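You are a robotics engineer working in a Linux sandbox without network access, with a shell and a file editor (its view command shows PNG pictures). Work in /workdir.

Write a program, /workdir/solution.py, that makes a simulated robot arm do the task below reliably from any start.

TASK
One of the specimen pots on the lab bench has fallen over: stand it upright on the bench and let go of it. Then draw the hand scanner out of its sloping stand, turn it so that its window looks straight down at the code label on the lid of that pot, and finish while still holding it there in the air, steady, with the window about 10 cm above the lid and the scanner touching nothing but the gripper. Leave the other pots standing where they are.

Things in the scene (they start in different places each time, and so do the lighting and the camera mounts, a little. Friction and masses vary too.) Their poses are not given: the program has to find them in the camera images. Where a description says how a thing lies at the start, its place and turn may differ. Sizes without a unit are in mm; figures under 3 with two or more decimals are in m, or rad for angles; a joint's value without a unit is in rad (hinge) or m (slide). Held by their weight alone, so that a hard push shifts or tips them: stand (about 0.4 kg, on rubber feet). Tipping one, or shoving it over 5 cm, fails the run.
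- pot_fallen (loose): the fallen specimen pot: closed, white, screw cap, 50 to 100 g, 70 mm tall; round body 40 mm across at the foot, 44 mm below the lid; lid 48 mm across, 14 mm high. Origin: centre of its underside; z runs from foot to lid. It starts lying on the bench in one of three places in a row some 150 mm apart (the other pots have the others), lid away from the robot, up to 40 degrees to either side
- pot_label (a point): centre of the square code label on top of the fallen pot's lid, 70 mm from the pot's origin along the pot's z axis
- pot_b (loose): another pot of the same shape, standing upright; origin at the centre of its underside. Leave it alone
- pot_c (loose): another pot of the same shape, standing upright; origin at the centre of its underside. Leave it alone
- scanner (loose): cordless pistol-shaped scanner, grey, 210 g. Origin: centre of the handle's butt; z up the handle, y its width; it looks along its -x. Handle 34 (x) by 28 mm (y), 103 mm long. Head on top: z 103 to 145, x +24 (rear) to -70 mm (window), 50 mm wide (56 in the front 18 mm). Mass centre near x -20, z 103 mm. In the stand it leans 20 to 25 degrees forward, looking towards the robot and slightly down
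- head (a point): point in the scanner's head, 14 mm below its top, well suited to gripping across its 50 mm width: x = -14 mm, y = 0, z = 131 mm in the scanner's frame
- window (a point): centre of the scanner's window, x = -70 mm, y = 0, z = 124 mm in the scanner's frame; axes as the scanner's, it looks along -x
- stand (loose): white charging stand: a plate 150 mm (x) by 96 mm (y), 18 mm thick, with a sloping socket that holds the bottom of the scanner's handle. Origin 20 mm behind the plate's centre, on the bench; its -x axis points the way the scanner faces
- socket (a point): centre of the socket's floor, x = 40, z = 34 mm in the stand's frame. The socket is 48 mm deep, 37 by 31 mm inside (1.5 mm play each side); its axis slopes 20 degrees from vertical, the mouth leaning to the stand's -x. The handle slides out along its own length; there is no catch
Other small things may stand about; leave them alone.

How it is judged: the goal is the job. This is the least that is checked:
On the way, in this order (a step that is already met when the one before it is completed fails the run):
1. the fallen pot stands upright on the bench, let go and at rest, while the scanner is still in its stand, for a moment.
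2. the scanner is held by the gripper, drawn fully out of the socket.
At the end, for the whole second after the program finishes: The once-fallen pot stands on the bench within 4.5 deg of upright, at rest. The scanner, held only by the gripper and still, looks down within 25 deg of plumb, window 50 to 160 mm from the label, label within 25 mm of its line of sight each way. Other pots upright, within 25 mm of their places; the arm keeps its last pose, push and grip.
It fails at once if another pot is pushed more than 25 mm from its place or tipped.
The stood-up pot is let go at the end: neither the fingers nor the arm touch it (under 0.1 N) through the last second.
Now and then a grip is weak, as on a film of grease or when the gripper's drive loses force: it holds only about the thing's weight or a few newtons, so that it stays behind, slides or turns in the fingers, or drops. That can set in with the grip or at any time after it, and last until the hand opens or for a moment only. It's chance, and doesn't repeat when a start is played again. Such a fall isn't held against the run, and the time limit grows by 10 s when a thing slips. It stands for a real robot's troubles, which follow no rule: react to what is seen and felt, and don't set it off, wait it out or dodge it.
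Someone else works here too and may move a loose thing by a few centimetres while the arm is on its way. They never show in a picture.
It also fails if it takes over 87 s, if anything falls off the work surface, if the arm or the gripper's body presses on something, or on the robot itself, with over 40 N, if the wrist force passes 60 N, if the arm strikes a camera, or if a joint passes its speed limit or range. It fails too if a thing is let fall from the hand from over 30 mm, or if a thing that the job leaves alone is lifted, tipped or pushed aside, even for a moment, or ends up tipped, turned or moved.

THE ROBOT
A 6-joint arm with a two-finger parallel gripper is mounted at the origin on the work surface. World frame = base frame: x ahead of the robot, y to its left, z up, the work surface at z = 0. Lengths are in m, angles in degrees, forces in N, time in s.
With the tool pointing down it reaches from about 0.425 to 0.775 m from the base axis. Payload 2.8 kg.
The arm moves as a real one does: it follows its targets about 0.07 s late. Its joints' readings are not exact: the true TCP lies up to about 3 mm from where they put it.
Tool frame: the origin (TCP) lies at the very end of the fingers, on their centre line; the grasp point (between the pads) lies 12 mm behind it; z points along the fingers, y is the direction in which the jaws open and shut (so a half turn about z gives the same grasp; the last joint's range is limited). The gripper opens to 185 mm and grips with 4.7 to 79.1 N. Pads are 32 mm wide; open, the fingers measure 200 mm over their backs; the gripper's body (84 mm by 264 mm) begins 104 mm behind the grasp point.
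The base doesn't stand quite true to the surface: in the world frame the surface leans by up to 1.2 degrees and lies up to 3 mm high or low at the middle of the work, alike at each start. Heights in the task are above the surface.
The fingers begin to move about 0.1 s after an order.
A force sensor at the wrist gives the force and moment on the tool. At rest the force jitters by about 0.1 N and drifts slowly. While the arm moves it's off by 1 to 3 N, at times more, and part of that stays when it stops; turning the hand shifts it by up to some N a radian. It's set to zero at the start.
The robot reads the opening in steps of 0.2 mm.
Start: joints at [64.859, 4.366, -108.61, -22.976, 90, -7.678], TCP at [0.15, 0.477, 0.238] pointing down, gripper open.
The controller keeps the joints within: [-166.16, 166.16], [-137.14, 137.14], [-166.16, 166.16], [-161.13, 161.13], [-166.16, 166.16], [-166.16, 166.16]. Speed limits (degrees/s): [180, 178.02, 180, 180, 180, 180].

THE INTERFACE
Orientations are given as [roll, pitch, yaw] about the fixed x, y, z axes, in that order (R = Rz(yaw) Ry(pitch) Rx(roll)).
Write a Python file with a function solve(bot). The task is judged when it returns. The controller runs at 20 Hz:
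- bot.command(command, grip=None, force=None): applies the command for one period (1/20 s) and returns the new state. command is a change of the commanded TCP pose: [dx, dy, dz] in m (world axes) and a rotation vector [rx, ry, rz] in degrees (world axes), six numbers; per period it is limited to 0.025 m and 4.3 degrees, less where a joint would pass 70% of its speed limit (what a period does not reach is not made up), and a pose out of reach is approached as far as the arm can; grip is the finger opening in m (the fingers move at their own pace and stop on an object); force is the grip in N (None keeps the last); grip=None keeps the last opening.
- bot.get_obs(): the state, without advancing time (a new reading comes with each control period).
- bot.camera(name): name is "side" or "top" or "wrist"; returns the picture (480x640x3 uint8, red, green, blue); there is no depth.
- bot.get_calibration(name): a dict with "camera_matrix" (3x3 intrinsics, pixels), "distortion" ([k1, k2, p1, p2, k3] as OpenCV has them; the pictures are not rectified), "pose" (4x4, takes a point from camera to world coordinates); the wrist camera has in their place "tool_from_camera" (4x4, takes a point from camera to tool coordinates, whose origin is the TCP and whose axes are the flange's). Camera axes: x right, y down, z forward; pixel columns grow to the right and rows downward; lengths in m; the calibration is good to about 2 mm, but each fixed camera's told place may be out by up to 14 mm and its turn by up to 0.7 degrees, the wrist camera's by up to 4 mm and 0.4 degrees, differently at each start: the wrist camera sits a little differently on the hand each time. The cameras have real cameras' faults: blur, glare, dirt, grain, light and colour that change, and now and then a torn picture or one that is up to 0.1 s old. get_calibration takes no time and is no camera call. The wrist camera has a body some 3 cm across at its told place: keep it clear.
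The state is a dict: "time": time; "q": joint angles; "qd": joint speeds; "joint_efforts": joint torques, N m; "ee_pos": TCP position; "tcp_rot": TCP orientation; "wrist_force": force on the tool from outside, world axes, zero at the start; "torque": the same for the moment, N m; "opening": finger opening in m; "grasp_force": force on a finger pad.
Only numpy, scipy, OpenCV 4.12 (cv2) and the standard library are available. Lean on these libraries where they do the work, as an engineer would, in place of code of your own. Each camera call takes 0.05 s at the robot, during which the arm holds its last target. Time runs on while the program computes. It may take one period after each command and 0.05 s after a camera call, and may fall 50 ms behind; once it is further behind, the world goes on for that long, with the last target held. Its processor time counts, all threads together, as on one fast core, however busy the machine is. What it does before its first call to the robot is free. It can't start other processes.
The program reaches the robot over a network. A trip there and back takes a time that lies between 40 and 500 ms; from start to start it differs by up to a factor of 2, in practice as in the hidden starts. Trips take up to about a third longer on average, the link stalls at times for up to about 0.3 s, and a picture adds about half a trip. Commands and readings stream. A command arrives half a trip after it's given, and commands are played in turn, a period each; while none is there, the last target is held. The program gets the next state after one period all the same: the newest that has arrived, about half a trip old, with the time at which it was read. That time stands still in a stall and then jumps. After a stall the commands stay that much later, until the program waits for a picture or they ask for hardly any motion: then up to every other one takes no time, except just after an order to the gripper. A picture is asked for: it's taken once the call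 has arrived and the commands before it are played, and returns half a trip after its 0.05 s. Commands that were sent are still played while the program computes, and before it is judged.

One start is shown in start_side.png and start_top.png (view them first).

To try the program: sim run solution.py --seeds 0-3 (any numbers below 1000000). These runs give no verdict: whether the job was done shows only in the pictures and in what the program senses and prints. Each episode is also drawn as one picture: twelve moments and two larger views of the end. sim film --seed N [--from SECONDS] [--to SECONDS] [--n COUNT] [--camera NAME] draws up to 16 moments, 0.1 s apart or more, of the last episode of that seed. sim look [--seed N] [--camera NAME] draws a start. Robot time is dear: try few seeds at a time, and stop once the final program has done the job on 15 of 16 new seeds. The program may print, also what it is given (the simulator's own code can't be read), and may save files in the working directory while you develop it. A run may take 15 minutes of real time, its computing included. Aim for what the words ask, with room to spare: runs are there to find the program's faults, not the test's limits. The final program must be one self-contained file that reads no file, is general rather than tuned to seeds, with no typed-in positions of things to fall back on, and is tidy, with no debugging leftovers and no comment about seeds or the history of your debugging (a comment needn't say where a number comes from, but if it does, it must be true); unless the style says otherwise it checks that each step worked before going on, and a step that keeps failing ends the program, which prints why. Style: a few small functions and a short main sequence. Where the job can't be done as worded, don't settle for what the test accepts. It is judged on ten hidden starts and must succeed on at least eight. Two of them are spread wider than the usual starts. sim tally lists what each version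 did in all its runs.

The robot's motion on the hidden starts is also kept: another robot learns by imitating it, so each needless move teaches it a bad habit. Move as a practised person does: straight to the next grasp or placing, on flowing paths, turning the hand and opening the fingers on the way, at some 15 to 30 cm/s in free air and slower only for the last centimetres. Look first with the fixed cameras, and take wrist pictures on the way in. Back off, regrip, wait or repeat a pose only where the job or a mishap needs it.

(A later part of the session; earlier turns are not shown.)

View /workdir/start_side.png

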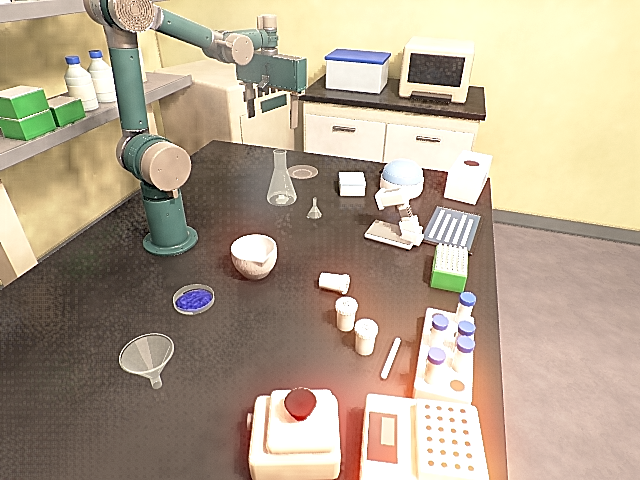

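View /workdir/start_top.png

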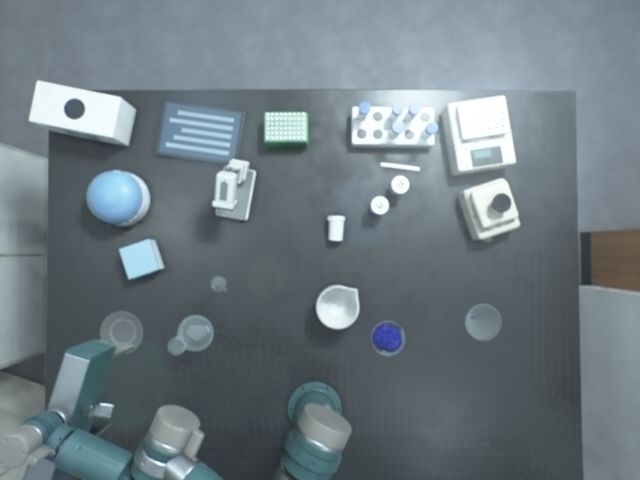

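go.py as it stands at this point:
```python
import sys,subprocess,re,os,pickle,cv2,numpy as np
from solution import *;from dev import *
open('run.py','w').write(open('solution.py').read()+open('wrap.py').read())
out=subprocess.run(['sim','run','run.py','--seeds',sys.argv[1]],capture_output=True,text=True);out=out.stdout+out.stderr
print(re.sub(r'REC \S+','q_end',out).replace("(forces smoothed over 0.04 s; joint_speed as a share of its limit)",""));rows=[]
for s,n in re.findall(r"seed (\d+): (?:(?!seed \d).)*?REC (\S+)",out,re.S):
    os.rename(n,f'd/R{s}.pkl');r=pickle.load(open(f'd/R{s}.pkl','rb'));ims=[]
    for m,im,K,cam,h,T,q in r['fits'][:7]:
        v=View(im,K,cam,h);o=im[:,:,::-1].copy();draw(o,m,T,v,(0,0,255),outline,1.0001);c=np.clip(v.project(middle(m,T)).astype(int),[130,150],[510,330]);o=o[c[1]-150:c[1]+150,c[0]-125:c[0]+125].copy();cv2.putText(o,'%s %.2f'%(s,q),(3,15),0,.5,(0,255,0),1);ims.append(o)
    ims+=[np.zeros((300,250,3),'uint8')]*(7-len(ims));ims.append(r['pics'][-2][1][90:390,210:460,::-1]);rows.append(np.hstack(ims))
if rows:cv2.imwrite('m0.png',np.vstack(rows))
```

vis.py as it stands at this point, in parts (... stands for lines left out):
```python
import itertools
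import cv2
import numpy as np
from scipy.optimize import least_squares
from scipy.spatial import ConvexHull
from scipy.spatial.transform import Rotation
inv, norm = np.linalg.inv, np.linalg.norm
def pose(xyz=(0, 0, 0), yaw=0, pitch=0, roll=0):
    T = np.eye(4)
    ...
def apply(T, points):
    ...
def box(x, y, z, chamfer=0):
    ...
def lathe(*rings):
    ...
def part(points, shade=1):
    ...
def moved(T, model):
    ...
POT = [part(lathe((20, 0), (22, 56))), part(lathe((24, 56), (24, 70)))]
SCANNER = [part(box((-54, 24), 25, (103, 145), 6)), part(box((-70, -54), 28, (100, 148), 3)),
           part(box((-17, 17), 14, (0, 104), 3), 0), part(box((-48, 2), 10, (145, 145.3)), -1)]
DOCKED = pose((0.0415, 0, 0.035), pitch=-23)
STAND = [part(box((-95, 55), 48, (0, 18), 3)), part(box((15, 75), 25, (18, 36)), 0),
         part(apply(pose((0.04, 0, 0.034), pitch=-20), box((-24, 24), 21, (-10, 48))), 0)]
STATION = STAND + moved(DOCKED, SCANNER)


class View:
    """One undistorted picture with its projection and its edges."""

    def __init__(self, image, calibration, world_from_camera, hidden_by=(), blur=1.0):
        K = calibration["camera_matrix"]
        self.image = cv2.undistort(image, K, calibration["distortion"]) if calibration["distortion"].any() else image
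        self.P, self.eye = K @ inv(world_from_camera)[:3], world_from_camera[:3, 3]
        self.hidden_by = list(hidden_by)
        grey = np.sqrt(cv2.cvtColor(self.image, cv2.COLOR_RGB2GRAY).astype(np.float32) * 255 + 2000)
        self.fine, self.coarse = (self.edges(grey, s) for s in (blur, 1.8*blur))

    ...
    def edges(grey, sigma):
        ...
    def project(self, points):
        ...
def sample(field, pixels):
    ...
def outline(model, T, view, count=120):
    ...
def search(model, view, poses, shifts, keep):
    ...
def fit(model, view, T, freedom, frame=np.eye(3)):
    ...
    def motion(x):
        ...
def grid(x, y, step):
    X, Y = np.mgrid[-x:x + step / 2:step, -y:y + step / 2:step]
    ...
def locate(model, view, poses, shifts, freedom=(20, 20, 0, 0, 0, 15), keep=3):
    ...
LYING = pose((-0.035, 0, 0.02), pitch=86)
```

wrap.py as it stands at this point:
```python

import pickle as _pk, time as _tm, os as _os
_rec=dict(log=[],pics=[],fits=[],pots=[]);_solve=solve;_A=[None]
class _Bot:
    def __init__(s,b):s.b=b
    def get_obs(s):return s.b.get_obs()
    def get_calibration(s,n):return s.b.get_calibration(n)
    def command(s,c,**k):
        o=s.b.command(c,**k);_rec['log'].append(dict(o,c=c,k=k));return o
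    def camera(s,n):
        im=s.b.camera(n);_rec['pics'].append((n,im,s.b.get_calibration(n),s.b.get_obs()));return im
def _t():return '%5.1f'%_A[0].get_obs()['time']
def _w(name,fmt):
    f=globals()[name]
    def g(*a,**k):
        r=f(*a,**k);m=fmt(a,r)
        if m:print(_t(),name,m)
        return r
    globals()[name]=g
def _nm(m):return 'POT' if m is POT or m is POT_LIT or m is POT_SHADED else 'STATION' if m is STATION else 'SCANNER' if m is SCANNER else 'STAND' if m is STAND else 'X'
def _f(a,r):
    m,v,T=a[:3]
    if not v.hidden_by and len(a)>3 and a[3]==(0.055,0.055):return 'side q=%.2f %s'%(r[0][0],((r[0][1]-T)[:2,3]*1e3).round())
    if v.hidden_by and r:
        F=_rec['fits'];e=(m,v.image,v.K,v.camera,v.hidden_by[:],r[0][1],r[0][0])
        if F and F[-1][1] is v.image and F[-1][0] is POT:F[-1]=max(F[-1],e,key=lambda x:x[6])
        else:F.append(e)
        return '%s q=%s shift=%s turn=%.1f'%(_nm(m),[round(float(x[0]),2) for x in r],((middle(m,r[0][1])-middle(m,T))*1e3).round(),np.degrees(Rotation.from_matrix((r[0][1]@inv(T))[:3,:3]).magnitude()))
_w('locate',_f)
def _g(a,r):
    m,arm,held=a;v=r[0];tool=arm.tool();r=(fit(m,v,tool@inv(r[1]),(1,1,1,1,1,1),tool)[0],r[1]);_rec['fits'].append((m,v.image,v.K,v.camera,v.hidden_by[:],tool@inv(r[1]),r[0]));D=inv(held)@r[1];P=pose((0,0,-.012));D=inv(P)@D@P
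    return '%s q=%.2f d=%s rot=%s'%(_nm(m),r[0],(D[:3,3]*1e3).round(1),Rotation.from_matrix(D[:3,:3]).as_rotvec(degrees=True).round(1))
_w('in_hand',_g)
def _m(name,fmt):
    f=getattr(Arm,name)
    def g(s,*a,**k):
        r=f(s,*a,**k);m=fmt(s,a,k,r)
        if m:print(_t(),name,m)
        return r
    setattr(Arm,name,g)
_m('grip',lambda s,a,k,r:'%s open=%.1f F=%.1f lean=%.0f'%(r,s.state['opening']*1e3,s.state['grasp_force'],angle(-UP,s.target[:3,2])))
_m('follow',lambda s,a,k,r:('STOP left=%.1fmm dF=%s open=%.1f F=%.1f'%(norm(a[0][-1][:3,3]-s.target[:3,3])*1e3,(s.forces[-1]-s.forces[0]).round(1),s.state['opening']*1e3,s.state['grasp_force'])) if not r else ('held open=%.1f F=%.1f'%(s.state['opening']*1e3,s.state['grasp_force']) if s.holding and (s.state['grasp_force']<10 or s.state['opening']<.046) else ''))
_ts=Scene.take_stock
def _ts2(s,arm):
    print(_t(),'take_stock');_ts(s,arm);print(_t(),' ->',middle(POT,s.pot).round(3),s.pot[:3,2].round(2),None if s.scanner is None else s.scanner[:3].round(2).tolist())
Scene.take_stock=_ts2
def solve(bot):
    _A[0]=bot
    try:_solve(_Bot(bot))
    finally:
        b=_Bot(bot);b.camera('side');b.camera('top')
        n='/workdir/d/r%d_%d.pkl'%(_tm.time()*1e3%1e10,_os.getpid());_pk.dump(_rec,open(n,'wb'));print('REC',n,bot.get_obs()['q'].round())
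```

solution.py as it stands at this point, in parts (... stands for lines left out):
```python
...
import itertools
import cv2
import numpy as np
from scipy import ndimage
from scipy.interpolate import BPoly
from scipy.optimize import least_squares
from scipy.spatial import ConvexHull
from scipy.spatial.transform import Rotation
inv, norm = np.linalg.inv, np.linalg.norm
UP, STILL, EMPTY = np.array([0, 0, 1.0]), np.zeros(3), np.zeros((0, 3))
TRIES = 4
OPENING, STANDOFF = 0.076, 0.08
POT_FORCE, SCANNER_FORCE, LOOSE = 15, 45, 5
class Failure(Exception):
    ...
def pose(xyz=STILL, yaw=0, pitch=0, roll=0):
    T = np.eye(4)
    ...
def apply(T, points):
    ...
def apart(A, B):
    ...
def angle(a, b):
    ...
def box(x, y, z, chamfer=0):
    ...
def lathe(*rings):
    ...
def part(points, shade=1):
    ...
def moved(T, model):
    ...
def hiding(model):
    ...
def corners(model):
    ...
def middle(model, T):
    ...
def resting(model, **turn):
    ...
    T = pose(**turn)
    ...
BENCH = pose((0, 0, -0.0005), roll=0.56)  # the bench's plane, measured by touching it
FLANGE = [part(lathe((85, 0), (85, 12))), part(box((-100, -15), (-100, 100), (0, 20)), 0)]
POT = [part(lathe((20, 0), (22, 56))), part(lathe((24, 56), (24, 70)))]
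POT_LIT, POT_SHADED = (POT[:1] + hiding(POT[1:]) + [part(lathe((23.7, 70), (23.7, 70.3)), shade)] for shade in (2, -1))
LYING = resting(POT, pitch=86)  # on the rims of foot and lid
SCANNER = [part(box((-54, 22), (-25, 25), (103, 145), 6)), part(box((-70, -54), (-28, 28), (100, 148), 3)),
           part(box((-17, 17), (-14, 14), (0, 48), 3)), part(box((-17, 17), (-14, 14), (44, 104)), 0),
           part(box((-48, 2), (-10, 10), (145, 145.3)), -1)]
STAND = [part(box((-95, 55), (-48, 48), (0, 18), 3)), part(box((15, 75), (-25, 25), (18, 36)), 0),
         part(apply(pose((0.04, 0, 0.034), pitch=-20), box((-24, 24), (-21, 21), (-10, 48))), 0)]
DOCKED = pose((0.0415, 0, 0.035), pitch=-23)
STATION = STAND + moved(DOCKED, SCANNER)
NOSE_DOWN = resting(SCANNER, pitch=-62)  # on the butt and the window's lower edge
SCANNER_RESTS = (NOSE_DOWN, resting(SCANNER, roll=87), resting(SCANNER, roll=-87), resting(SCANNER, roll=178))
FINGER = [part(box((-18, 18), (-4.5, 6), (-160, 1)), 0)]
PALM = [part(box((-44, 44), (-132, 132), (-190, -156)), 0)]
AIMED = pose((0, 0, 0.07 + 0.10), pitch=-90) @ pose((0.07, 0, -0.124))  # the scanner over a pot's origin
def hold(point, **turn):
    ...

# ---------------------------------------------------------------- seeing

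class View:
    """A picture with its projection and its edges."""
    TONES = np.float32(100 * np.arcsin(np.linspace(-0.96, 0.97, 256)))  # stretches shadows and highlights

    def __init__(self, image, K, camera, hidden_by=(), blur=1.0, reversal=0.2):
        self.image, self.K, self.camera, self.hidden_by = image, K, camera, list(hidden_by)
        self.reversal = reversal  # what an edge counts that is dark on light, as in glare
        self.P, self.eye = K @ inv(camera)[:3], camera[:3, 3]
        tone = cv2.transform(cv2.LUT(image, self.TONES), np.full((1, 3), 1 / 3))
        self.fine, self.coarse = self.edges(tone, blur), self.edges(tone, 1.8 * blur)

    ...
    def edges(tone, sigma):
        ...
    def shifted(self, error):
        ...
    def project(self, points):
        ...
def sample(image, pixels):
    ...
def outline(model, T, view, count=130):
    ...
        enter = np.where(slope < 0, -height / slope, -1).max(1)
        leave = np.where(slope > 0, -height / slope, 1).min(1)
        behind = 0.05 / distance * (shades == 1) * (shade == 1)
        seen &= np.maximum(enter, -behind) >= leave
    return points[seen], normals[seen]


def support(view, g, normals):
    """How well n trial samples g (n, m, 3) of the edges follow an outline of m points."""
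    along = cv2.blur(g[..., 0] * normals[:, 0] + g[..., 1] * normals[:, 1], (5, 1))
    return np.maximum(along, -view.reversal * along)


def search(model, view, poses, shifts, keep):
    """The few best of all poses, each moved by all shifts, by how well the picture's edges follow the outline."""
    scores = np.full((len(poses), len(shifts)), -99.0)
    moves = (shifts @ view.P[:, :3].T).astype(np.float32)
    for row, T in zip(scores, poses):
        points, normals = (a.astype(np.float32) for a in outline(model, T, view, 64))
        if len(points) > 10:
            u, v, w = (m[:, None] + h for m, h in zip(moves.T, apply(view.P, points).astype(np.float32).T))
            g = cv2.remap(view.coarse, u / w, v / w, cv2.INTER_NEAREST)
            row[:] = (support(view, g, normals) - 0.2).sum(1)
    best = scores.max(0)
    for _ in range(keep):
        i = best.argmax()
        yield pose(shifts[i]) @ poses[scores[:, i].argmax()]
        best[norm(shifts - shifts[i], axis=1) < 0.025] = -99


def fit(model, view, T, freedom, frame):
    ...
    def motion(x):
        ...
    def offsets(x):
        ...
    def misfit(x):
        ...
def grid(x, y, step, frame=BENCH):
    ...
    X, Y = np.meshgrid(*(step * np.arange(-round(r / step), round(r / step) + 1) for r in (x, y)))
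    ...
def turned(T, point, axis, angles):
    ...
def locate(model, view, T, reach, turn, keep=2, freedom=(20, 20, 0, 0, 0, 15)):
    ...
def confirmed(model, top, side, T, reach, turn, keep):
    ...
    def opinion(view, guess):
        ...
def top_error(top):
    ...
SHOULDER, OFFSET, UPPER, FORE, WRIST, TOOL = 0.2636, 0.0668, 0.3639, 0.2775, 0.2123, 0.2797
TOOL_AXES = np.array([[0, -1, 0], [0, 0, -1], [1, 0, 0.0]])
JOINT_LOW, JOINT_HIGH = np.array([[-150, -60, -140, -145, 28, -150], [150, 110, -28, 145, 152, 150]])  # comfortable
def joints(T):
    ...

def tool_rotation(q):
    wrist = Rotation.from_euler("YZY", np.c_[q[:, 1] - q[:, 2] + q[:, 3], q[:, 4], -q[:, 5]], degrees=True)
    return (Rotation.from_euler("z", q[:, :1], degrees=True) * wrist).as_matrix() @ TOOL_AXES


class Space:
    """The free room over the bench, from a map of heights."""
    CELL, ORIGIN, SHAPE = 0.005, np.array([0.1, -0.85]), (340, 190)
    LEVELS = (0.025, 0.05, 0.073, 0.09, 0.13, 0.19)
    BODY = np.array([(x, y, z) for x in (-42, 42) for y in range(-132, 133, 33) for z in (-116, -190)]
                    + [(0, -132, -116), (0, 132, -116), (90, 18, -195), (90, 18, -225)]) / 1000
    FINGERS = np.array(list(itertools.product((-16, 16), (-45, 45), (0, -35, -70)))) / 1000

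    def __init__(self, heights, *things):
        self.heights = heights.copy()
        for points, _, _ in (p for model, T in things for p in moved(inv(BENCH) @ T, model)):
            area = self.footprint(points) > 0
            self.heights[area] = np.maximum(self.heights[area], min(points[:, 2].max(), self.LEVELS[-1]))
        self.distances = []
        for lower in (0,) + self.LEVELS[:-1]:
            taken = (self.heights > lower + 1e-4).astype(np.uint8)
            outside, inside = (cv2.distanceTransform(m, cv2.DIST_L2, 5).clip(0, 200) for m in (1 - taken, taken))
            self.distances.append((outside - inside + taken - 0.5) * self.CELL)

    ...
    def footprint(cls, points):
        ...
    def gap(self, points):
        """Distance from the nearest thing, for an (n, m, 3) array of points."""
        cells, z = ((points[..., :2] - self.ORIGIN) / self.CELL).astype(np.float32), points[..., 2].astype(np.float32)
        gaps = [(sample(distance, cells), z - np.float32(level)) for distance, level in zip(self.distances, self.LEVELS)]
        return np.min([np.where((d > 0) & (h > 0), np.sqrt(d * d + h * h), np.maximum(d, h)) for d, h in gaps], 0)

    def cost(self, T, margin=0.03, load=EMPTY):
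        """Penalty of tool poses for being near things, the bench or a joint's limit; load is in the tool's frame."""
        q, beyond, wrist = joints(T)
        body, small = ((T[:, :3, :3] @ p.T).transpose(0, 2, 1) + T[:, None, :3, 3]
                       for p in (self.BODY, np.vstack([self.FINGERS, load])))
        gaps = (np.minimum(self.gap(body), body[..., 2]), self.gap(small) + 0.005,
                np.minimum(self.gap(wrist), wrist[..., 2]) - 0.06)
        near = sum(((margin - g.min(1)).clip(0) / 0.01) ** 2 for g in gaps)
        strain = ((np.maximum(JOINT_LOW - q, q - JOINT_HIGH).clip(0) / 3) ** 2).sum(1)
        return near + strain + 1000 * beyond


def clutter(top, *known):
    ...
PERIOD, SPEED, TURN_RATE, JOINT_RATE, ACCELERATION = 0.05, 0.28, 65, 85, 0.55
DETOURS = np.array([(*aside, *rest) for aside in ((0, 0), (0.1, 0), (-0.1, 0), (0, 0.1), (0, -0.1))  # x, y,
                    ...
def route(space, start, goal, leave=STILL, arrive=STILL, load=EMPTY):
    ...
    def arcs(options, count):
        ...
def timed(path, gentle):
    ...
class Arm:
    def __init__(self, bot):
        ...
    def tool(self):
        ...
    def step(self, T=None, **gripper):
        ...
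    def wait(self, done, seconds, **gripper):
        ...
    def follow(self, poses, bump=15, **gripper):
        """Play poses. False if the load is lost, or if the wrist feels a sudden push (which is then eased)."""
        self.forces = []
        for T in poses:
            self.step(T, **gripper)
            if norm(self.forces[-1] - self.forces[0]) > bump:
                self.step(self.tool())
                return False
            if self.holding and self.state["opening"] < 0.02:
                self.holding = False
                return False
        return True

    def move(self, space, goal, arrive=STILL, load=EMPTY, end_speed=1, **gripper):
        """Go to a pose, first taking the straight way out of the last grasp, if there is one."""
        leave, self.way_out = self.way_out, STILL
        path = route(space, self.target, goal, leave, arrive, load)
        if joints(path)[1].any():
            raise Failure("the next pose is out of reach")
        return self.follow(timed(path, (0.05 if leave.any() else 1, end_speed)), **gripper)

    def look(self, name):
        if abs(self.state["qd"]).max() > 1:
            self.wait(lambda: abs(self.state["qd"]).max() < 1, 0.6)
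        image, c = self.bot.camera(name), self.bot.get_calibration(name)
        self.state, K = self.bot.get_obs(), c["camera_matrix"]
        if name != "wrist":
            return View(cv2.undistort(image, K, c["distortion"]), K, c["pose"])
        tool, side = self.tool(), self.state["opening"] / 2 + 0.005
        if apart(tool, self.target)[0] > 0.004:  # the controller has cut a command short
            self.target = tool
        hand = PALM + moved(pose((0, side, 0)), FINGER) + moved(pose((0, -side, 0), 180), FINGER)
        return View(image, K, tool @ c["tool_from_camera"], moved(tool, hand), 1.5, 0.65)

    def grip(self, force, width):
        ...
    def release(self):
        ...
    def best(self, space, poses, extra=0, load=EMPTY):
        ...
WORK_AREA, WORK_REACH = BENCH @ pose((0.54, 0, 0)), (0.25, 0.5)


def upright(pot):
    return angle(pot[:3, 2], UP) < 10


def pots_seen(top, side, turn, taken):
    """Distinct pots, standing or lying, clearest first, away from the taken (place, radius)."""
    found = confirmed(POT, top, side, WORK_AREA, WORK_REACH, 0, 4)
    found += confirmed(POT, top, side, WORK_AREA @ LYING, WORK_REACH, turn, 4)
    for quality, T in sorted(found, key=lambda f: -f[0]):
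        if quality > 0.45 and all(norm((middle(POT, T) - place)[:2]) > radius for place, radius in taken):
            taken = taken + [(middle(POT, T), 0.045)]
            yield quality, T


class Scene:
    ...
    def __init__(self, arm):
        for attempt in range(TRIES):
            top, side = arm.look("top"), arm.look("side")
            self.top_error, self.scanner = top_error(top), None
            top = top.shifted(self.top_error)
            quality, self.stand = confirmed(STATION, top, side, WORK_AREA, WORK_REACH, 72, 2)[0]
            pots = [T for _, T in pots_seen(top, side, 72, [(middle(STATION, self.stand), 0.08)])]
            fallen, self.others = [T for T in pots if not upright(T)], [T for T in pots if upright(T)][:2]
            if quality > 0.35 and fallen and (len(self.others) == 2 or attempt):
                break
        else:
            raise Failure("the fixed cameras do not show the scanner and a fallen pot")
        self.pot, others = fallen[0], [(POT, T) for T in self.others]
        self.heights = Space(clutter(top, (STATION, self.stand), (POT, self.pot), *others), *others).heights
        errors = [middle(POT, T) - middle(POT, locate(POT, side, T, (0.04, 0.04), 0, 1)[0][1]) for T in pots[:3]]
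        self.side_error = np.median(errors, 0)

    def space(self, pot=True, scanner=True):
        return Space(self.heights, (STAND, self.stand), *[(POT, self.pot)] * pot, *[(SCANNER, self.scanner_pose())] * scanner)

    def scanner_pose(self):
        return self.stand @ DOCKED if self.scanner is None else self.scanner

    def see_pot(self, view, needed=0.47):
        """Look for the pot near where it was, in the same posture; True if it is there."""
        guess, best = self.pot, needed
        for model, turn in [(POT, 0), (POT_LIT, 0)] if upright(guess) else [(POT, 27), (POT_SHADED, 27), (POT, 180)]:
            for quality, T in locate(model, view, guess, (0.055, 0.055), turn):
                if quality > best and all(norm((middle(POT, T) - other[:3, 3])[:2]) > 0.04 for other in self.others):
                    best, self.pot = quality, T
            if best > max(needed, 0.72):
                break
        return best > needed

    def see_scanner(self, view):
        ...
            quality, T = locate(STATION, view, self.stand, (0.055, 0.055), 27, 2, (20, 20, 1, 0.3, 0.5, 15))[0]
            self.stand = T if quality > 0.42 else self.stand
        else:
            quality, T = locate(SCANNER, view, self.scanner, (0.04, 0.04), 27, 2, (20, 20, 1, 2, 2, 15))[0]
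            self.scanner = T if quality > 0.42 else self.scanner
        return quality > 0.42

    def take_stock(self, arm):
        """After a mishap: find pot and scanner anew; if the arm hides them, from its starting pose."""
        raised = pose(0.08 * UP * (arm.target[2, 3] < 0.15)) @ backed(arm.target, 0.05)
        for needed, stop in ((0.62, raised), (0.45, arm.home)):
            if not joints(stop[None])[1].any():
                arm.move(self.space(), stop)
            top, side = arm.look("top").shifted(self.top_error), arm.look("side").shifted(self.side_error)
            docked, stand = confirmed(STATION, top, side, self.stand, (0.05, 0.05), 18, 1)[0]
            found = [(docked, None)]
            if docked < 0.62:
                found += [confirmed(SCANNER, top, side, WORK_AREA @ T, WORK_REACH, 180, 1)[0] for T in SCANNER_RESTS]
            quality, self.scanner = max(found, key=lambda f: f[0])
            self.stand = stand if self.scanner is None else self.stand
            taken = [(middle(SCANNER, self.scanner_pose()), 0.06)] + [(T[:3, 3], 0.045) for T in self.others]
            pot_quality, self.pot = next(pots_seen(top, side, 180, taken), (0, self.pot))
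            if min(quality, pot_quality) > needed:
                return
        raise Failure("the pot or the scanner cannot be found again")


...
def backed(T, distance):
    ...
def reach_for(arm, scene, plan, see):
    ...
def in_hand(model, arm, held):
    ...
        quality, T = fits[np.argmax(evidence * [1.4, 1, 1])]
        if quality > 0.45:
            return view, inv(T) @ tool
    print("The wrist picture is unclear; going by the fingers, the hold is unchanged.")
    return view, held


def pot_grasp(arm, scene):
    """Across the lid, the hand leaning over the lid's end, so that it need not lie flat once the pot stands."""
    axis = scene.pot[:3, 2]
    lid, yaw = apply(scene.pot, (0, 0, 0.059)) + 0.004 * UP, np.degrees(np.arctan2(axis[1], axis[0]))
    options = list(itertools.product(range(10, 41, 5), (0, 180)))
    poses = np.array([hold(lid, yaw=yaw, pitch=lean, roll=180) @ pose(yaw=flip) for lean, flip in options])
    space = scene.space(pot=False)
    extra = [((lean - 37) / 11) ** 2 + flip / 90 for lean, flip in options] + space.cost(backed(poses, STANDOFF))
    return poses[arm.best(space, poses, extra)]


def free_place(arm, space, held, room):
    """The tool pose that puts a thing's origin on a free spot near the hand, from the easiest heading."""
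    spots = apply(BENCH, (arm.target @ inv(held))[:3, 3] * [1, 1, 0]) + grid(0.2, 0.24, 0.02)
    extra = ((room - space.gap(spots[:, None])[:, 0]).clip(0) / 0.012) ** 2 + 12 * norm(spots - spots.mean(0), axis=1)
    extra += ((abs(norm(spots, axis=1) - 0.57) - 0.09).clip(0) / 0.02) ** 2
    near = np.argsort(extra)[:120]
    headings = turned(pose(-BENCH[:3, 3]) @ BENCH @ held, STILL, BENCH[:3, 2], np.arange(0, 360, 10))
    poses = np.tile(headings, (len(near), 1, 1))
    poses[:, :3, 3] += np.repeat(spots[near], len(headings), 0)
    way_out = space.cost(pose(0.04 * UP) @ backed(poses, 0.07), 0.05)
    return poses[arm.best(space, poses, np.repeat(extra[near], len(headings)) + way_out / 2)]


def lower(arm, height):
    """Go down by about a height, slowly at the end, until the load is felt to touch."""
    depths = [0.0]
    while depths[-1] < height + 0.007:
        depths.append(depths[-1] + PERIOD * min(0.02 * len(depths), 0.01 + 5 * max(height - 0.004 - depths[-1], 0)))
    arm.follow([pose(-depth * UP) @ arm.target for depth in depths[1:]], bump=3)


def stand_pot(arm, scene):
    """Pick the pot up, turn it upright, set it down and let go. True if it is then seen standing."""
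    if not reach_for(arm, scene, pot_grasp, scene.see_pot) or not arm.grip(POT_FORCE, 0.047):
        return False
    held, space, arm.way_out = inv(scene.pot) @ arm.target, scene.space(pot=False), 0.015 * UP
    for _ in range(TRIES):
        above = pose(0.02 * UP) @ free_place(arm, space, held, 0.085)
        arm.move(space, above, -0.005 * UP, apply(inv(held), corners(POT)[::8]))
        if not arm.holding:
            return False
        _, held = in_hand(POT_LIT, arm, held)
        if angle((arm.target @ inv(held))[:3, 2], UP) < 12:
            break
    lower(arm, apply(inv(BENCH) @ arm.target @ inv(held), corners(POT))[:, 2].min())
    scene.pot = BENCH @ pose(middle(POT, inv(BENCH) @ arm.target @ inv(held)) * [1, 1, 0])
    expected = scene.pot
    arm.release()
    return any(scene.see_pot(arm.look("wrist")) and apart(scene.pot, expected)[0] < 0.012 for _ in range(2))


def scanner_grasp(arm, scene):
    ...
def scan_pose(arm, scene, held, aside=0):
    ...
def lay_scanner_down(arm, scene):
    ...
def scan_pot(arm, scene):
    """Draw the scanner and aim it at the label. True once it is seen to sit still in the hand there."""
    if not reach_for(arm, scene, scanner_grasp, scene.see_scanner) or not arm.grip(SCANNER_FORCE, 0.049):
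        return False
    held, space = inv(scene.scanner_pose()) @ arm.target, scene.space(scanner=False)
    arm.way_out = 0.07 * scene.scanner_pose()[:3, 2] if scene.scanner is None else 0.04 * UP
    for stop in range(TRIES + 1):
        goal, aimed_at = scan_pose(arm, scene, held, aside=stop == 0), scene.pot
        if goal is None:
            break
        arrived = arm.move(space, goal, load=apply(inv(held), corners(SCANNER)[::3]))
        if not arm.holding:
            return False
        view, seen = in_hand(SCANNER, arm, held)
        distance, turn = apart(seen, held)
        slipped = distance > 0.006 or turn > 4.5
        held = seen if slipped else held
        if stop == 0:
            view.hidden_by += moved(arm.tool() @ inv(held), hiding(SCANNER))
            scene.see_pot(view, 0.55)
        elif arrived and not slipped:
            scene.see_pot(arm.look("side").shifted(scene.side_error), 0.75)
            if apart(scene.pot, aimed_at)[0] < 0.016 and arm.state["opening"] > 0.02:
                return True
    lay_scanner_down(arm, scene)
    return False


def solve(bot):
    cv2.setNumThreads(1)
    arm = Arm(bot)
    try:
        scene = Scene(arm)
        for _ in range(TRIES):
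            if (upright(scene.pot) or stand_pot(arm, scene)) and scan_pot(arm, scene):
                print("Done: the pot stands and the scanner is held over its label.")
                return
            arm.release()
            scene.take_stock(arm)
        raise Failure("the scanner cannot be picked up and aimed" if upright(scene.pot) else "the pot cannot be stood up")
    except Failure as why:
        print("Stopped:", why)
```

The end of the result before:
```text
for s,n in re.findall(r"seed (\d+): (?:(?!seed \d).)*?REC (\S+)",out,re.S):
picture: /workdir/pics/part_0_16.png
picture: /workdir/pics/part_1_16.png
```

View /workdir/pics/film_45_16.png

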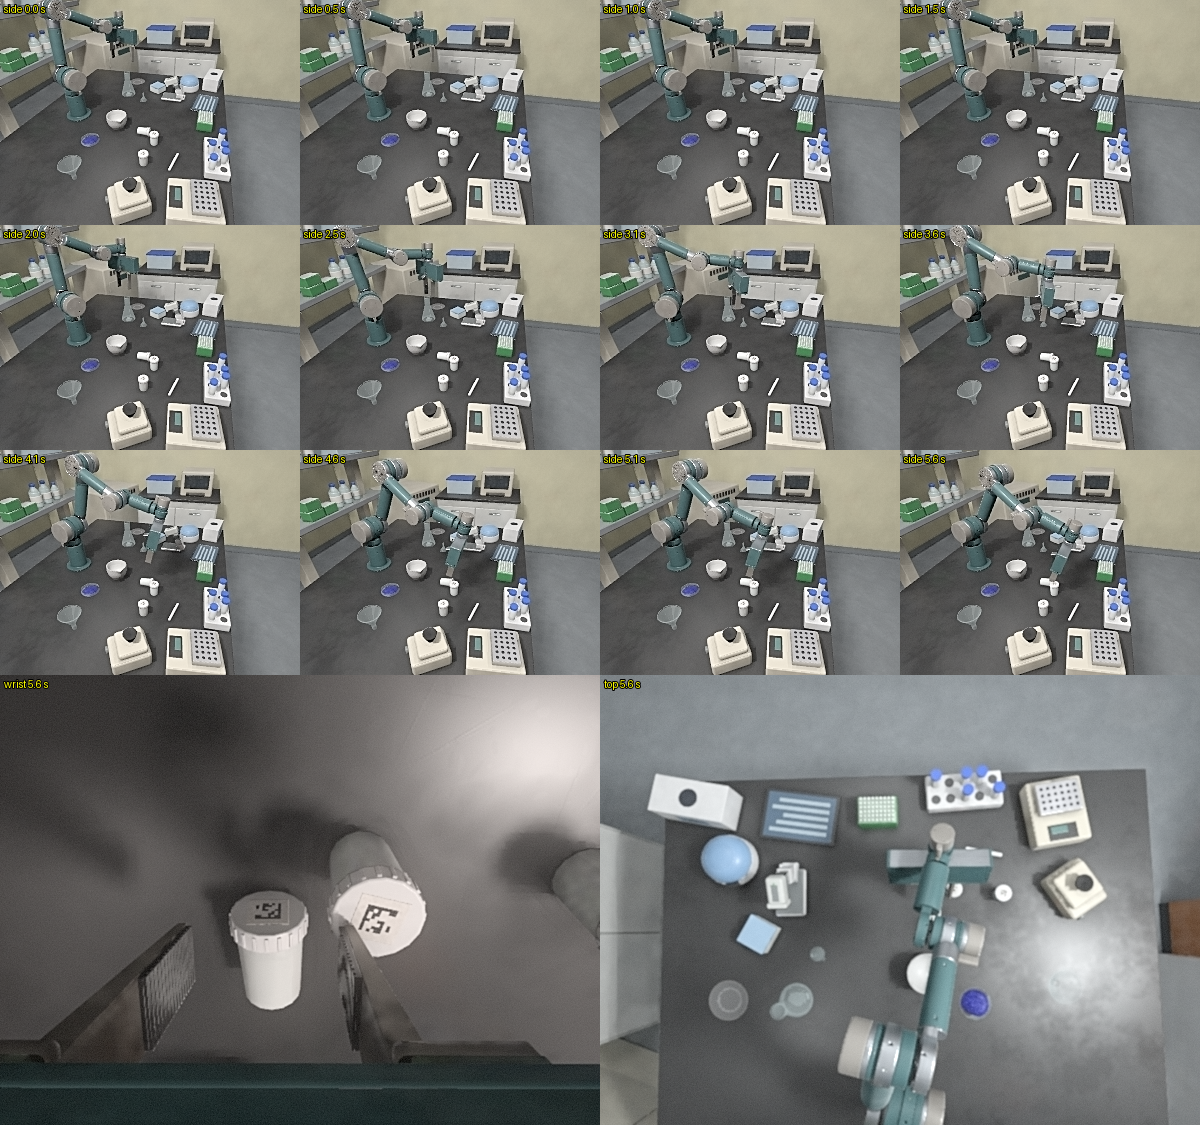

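```bash
cd /workdir; python3 - <<'E'
s=open('solution.py').read()
def rep(a,b):
    global s
    assert a in s,a
    s=s.replace(a,b)
rep(", blur=1.0, reversal=0.2):",", blur=1.0):")
rep("        self.reversal = reversal  # what an edge counts that is dark on light, as in glare\n","")
rep('''def support(view, g, normals):
    """How well n trial samples g (n, m, 3) of the edges follow an outline of m points."""''','''def support(g, normals):
    """How well edge samples g (trials, m, 3) follow an outline of m points. Dark on light, as in glare, counts less."""''')
rep("-view.reversal * along","-0.65 * along");rep("support(view, g, normals)","support(g, normals)");rep("1.5, 0.65)","1.5)")
# space
rep("itertools.product((-16, 16), (-45, 45), (0, -35, -70))","itertools.product((-16, 0, 16), (-46, 46), (0, -20, -40, -65))")
rep('''    def __init__(self, heights, *things):
        self.heights = heights.copy()''','''    def __init__(self, heights, pots, things):
        self.heights, self.pots = heights.copy(), [apply(T, (0, 0, 0.07)).astype(np.float32) for T in pots]''')
rep('''from a map of heights."""''','''from a map of heights, standing pots and other things (model, pose)."""''')
rep('''        cells, z = ((points[..., :2] - self.ORIGIN) / self.CELL).astype(np.float32), points[..., 2].astype(np.float32)
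        gaps = [(sample(distance, cells), z - np.float32(level)) for distance, level in zip(self.distances, self.LEVELS)]
''','''        cells, (x, y, z) = (points[..., :2] - self.ORIGIN) / self.CELL, np.moveaxis(points, -1, 0).astype(np.float32, "C")
        gaps = [(sample(distance, cells), z - level) for distance, level in zip(self.distances, self.LEVELS)]
        gaps += [(np.sqrt((x - lid[0]) ** 2 + (y - lid[1]) ** 2) - 0.024, z - lid[2]) for lid in self.pots]
''')
rep('''        gaps = (np.minimum(self.gap(body), body[..., 2]), self.gap(small) + 0.005,
                np.minimum(self.gap(wrist), wrist[..., 2]) - 0.06)
        near = sum(((margin - g.min(1)).clip(0) / 0.01) ** 2 for g in gaps)
''','''        gaps = np.minimum(self.gap(body), body[..., 2]), self.gap(small), np.minimum(self.gap(wrist), wrist[..., 2]) - 0.06
        near = sum(((margin - g.min(1)).clip(0) / 0.01) ** 2 for g in gaps)
        near += ((0.01 - gaps[1][:, :len(self.FINGERS)].min(1)).clip(0) / 0.002) ** 2
''')
rep("        self.heights = Space(clutter(top, (STATION, self.stand), (POT, self.pot), *others), *others).heights","        self.heights = clutter(top, (STATION, self.stand), *[(POT, T) for T in (self.pot, *self.others)])")
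rep("        self.pot, others = fallen[0], [(POT, T) for T in self.others]","        self.pot = fallen[0]")
rep("        return Space(self.heights, (STAND, self.stand), *[(POT, self.pot)] * pot, *[(SCANNER, self.scanner_pose())] * scanner)",
"        things = [(STAND, self.stand)] + [(POT, self.pot)] * pot + [(SCANNER, self.scanner_pose())] * scanner\n        return Space(self.heights, self.others, things)")
rep("        if quality > 0.45 and all(","        if quality > 0.45 and norm(T[:2, 3]) < 0.8 and all(")
a=s.index("    def see_pot(");b=s.index("    def take_stock")
s=s[:a]+'''    def see_pot(self, view, needed=0.56):
        """Look for the pot near where it was, in the same posture; True if it is there."""
        guess, best = self.pot, 0
        looks = [(POT, 0, needed), (POT_LIT, 0, needed)]
        if not upright(guess):
            looks = [(POT, 27, needed), (POT_SHADED, 27, needed), (POT, 180, 0.8)]
        for model, turn, needed in looks:
            for quality, T in locate(model, view, guess, (0.055, 0.055), turn):
                elsewhere = all(norm((middle(POT, T) - other[:3, 3])[:2]) > 0.04 for other in self.others)
                if quality > best and trusted(quality, T, guess, needed) and elsewhere:
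                    best, self.pot = quality, T
            if best > 0.72:
                break
        return best > 0

    def see_pots(self, view):
        """Like see_pot, and place its neighbours exactly too."""
        for i, other in enumerate(self.others):
            if norm(other[:3, 3] - self.pot[:3, 3]) < 0.2:
                quality, T = max((locate(m, view, other, (0.018, 0.018), 0, 1)[0] for m in (POT, POT_LIT)), key=lambda f: f[0])
                self.others[i] = T if quality > 0.62 else other
        return self.see_pot(view)

    def see_scanner(self, view):
        """Look for the scanner, with its stand if it is in it, near where it was; True if it is there."""
        docked = self.scanner is None
        model, guess, tilt = (STATION, self.stand, 0.5) if docked else (SCANNER, self.scanner, 2)
        quality, T = locate(model, view, guess, (0.055, 0.055), 27, 2, (20, 20, 1, tilt, tilt, 15))[0]
        if not trusted(quality, T, guess, 0.52):
            return False
        self.stand, self.scanner = (T, None) if docked else (self.stand, T)
        return True

'''+s[b:]
rep("def pots_seen(",'''def trusted(quality, T, guess, needed):
    """A faint fit will do if it lies where the thing was thought to be."""
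    return quality > needed - 0.15 * (apart(T, guess)[0] < 0.015)


def pots_seen(''')
a=s.index("def pot_grasp(");b=s.index("def free_place")
s=s[:a]+'''def pot_grasp(arm, scene):
    """Across the lid, the hand leaning over the lid's end, so that it need not lie flat once the pot stands.

    Close neighbours may call for less lean, a grasp nearer the foot or one a little to the side."""
    yaw = np.degrees(np.arctan2(scene.pot[1, 2], scene.pot[0, 2]))
    hands = [(hold(STILL, yaw=yaw, pitch=lean, roll=180) @ pose(yaw=flip), ((lean - 37) / 11) ** 2 + flip / 90)
             for lean in range(5, 41, 4) for flip in (0, 180)]
    points = [(apply(pose(apply(scene.pot, (0, 0, along)), yaw), (0, aside, 0.004)), dislike + (aside / 0.004) ** 2)
              for along, dislike in ((0.059, 0), (0.05, 2), (0.028, 5)) for aside in (0, -0.004, 0.004, -0.008, 0.008)]
    poses = np.concatenate([pose(point) @ np.array([hand for hand, _ in hands]) for point, _ in points])
    space, dislikes = scene.space(pot=False), [a + b for _, a in points for _, b in hands]
    return poses[arm.best(space, poses, dislikes + space.cost(backed(poses, STANDOFF)))]


'''+s[b:]
rep("pot_grasp, scene.see_pot)","pot_grasp, scene.see_pots)")
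rep('''    held, space, arm.way_out = inv(scene.pot) @ arm.target, scene.space(pot=False), 0.015 * UP
''','''    aside = apply(inv(arm.target), middle(POT, scene.pot))[1]  # the closing fingers have rolled it to the middle
    held, space, arm.way_out = inv(scene.pot) @ arm.target @ pose((0, aside, 0)), scene.space(pot=False), 0.015 * UP
''')
rep('''        self.forces = []
        for T in poses:''','''        for T in poses:''')
rep("        leave, self.way_out = self.way_out, STILL","        leave, self.way_out, self.forces = self.way_out, STILL, []")
rep('''    arm.follow([pose(-depth * UP) @ arm.target for depth in depths[1:]], bump=3)''','''    poses, brisk = [pose(-depth * UP) @ arm.target for depth in depths], np.searchsorted(depths, height - 0.006)
    arm.forces = []
    if arm.follow(poses[1:brisk], bump=6):
        arm.follow(poses[brisk:], bump=3)''')
rep('''        slipped = distance > 0.006 or turn > 4.5
        held = seen if slipped else held
''','''        held = seen
''')
rep("scene.see_pot(view, 0.55)","scene.see_pot(view, 0.62)")
rep("elif arrived and not slipped:","elif arrived and distance < 0.007 and turn < 4.5:")
rep("scene.side_error), 0.75)","scene.side_error), 0.78)")
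open('solution.py','w').write(s)
w=open('wrap.py').read()
w=w.replace("    if v.hidden_by and r:","    if v.hidden_by and a[3]==(0.018,0.018):return 'other q=%.2f %s'%(r[0][0],((r[0][1]-T)[:2,3]*1e3).round())\n    if v.hidden_by and r:")
w=w.replace("def solve(bot):","def _pg(a,r):\n    sc=a[1];sp=sc.space(pot=False);return 'at %s fgap=%.0f bgap=%.0f'%((apply(inv(sc.pot)@r,(0,0,-.012))*1e3).round(),sp.gap(apply(r,Space.FINGERS)[None]).min()*1e3,sp.gap(apply(r,Space.BODY)[None]).min()*1e3)\n_w('pot_grasp',_pg)\ndef solve(bot):")
open('wrap.py','w').write(w)
E
python3 go.py 16,17,10,13
```

View /workdir/m0.png

```text
seed 16: ran (31.63 s, 2.87 s of it while the program computed)
  peaks : {'wrist_N': 11.07, 'joint_speed': 0.48}; upsets: ['pot_fallen was moved 20 mm at 3.2 s']
  printed:
      1.0 pot_grasp at [-4.  0. 28.] fgap=27 bgap=33
      4.7 locate other q=0.61 [-5. -3.]
      4.7 locate other q=0.57 [-5. -3.]
      4.7 locate POT q=[0.9, 0.26] shift=[15. -5. -0.] turn=0.7
      4.7 pot_grasp at [-4.  0. 28.] fgap=17 bgap=44
      6.4 grip True open=41.9 F=15.0 lean=17
      9.5 follow held open=41.9 F=15.0
      9.9 in_hand POT q=0.72 d=[-1.6 -1.   3.7] rot=[-0.1 -1.  -0.2]
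     10.3 follow held open=41.9 F=15.0
     11.2 follow STOP left=5.8mm dF=[-1.8  0.7  8.1] open=41.9 F=14.9
     11.8 locate POT q=[0.56, 0.32] shift=[ 0. -1. -0.] turn=12.1
     11.8 locate POT q=[0.64, 0.29] shift=[1. 1. 0.] turn=2.7
     15.6 locate STATION q=[0.58, 0.42] shift=[-7. -4. -0.] turn=0.0
     17.2 grip True open=49.7 F=44.9 lean=17
     18.2 follow STOP left=364.9mm dF=[ 0.  -2.  -0.7] open=10.7 F=0.0
     18.8 take_stock
     21.4  -> [ 0.468 -0.098  0.034] [ 0.   -0.01  1.  ] None
     23.2 locate STATION q=[0.67, 0.41] shift=[-1. -6.  0.] turn=1.6
     24.8 grip True open=49.7 F=44.8 lean=17
     28.1 in_hand SCANNER q=0.67 d=[ 0.3 -0.4 -1. ] rot=[-0.9  0.4 -0.9]
     28.1 locate POT q=[0.39, 0.22] shift=[-16. -27.  -0.] turn=2.2
     28.1 locate POT q=[0.62, 0.28] shift=[-1.  3.  0.] turn=3.8
     29.8 in_hand SCANNER q=0.58 d=[-0.3 -0.   0.2] rot=[-0.   0.6  0.1]
     29.9 locate side q=0.97 [ 1. -7.]
    Done: the pot stands and the scanner is held over its label.
    q_end [   5.   12. -117.  -26.   41.  106.]
seed 17: ran (23.83 s, 1.69 s of it while the program computed)
  peaks : {'wrist_N': 10.29, 'joint_speed': 0.45}
  printed:
      0.9 pot_grasp at [-4.  0. 59.] fgap=19 bgap=33
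      5.1 locate other q=0.17 [-25. -14.]
      5.1 locate other q=0.59 [-1.  1.]
      5.1 locate other q=0.64 [-3. -3.]
      5.1 locate other q=0.68 [-3. -3.]
      5.1 locate POT q=[0.83, 0.32] shift=[ 1. -3. -0.] turn=0.1
      5.2 pot_grasp at [-4.  0. 59.] fgap=22 bgap=31
      6.7 grip True open=47.7 F=15.0 lean=37
     10.1 in_hand POT q=0.92 d=[-0.7 -1.   0. ] rot=[ 0.2 -0.2  0.2]
     11.0 follow STOP left=10.1mm dF=[-2.1  1.5  9.3] open=47.7 F=15.0
     11.5 locate POT q=[0.78, 0.21] shift=[-1. -1. -0.] turn=0.0
     15.4 locate STATION q=[0.7, 0.42] shift=[ 3. -1.  0.] turn=1.4
     16.9 grip True open=49.9 F=44.7 lean=12
     20.4 in_hand SCANNER q=0.66 d=[ 0.2 -0.7 -2. ] rot=[ 0.4  0.7 -0.1]
     20.4 locate POT q=[0.83, 0.24] shift=[0. 0. 0.] turn=5.8
     22.0 in_hand SCANNER q=0.75 d=[ 0.3  0.3 -1.3] rot=[-0.7 -0.3  0.3]
     22.1 locate side q=0.69 [ 2. -2.]
     22.2 locate side q=0.78 [ 2. -2.]
    Done: the pot stands and the scanner is held over its label.
    q_end [  -7.   18. -124.  -48.   34.   95.]
seed 10: ran (24.56 s, 2.08 s of it while the program computed)
  peaks : {'wrist_N': 9.04, 'joint_speed': 0.38}
  printed:
      1.5 pot_grasp at [-4.  0. 59.] fgap=63 bgap=52
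      5.3 locate other q=0.89 [-4.  4.]
      5.3 locate other q=0.87 [-3.  4.]
      5.4 locate POT q=[0.62, 0.29] shift=[-4.  4.  0.] turn=0.6
      5.4 locate POT q=[0.75, 0.4] shift=[-3.  4.  0.] turn=0.8
      5.4 pot_grasp at [-4.  0. 59.] fgap=63 bgap=49
      7.0 grip True open=47.7 F=15.0 lean=37
     10.3 in_hand POT q=0.84 d=[ 0.5  1.  -0.3] rot=[ 0.8 -1.1  2.2]
     11.6 follow STOP left=5.8mm dF=[-1.2  0.3  6.1] open=47.7 F=15.0
     12.3 locate POT q=[0.84, 0.18] shift=[0. 0. 0.] turn=43.2
     15.9 locate STATION q=[0.78, 0.4] shift=[-8.  2. -5.] turn=0.4
     17.4 grip True open=49.7 F=44.9 lean=16
     20.7 in_hand SCANNER q=0.77 d=[0.2 1.4 3.4] rot=[ 0.7  1.4 -0.7]
     20.8 locate POT q=[0.92, 0.3] shift=[0. 1. 0.] turn=9.0
     22.5 in_hand SCANNER q=0.72 d=[-0.   0.1  0. ] rot=[-0.1  0.  -0.1]
     22.7 locate side q=0.63 [-3.  0.]
     22.7 locate side q=0.68 [-3. -3.]
    Done: the pot stands and the scanner is held over its label.
    q_end [  17.   16. -119.  -36.   39.  100.]
seed 13: ran (22.68 s, 2.08 s of it while the program computed)
  peaks : {'wrist_N': 7.87, 'joint_speed': 0.45}; upsets: ['pot_fallen was moved 32 mm at 3.3 s']
  printed:
      1.6 pot_grasp at [-4.  0. 59.] fgap=109 bgap=83
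      5.0 locate other q=0.82 [-3. -3.]
      5.0 locate other q=0.72 [-5. -4.]
      5.0 locate POT q=[0.94, 0.42] shift=[-20. -31.  -0.] turn=0.8
      5.0 pot_grasp at [-4.  0. 59.] fgap=77 bgap=87
      6.7 grip True open=47.7 F=15.0 lean=37
      9.9 in_hand POT q=0.94 d=[-1.5 -3.5  3.3] rot=[-1.9 -1.2 -1.1]
     10.8 follow STOP left=9.5mm dF=[-1.3  0.8  7. ] open=47.7 F=15.0
     11.3 locate POT q=[0.85, 0.34] shift=[ 1. -2. -0.] turn=0.1
     14.7 locate STATION q=[0.83, 0.5] shift=[-0. -6. -0.] turn=1.0
     16.2 grip True open=50.1 F=44.4 lean=17
     19.4 in_hand SCANNER q=0.78 d=[ 1.6 -2.4 -4.4] rot=[-1.2  0.5  1.1]
     19.4 locate POT q=[0.76, 0.32] shift=[-0. -1. -0.] turn=3.2
     20.9 in_hand SCANNER q=0.80 d=[-0.4 -0.3  0.6] rot=[-0.   0.2 -0.2]
     21.1 locate side q=0.73 [5. 2.]
    Done: the pot stands and the scanner is held over its label.
    q_end [  16.   13. -126.  -46.   39.   94.]
seed 10 drawn, picture: /workdir/pics/film_49_10.png
seed 13 drawn, picture: /workdir/pics/film_49_13.png
seed 16 drawn, picture: /workdir/pics/film_49_16.png
seed 17 drawn, picture: /workdir/pics/film_49_17.png
4 run
```

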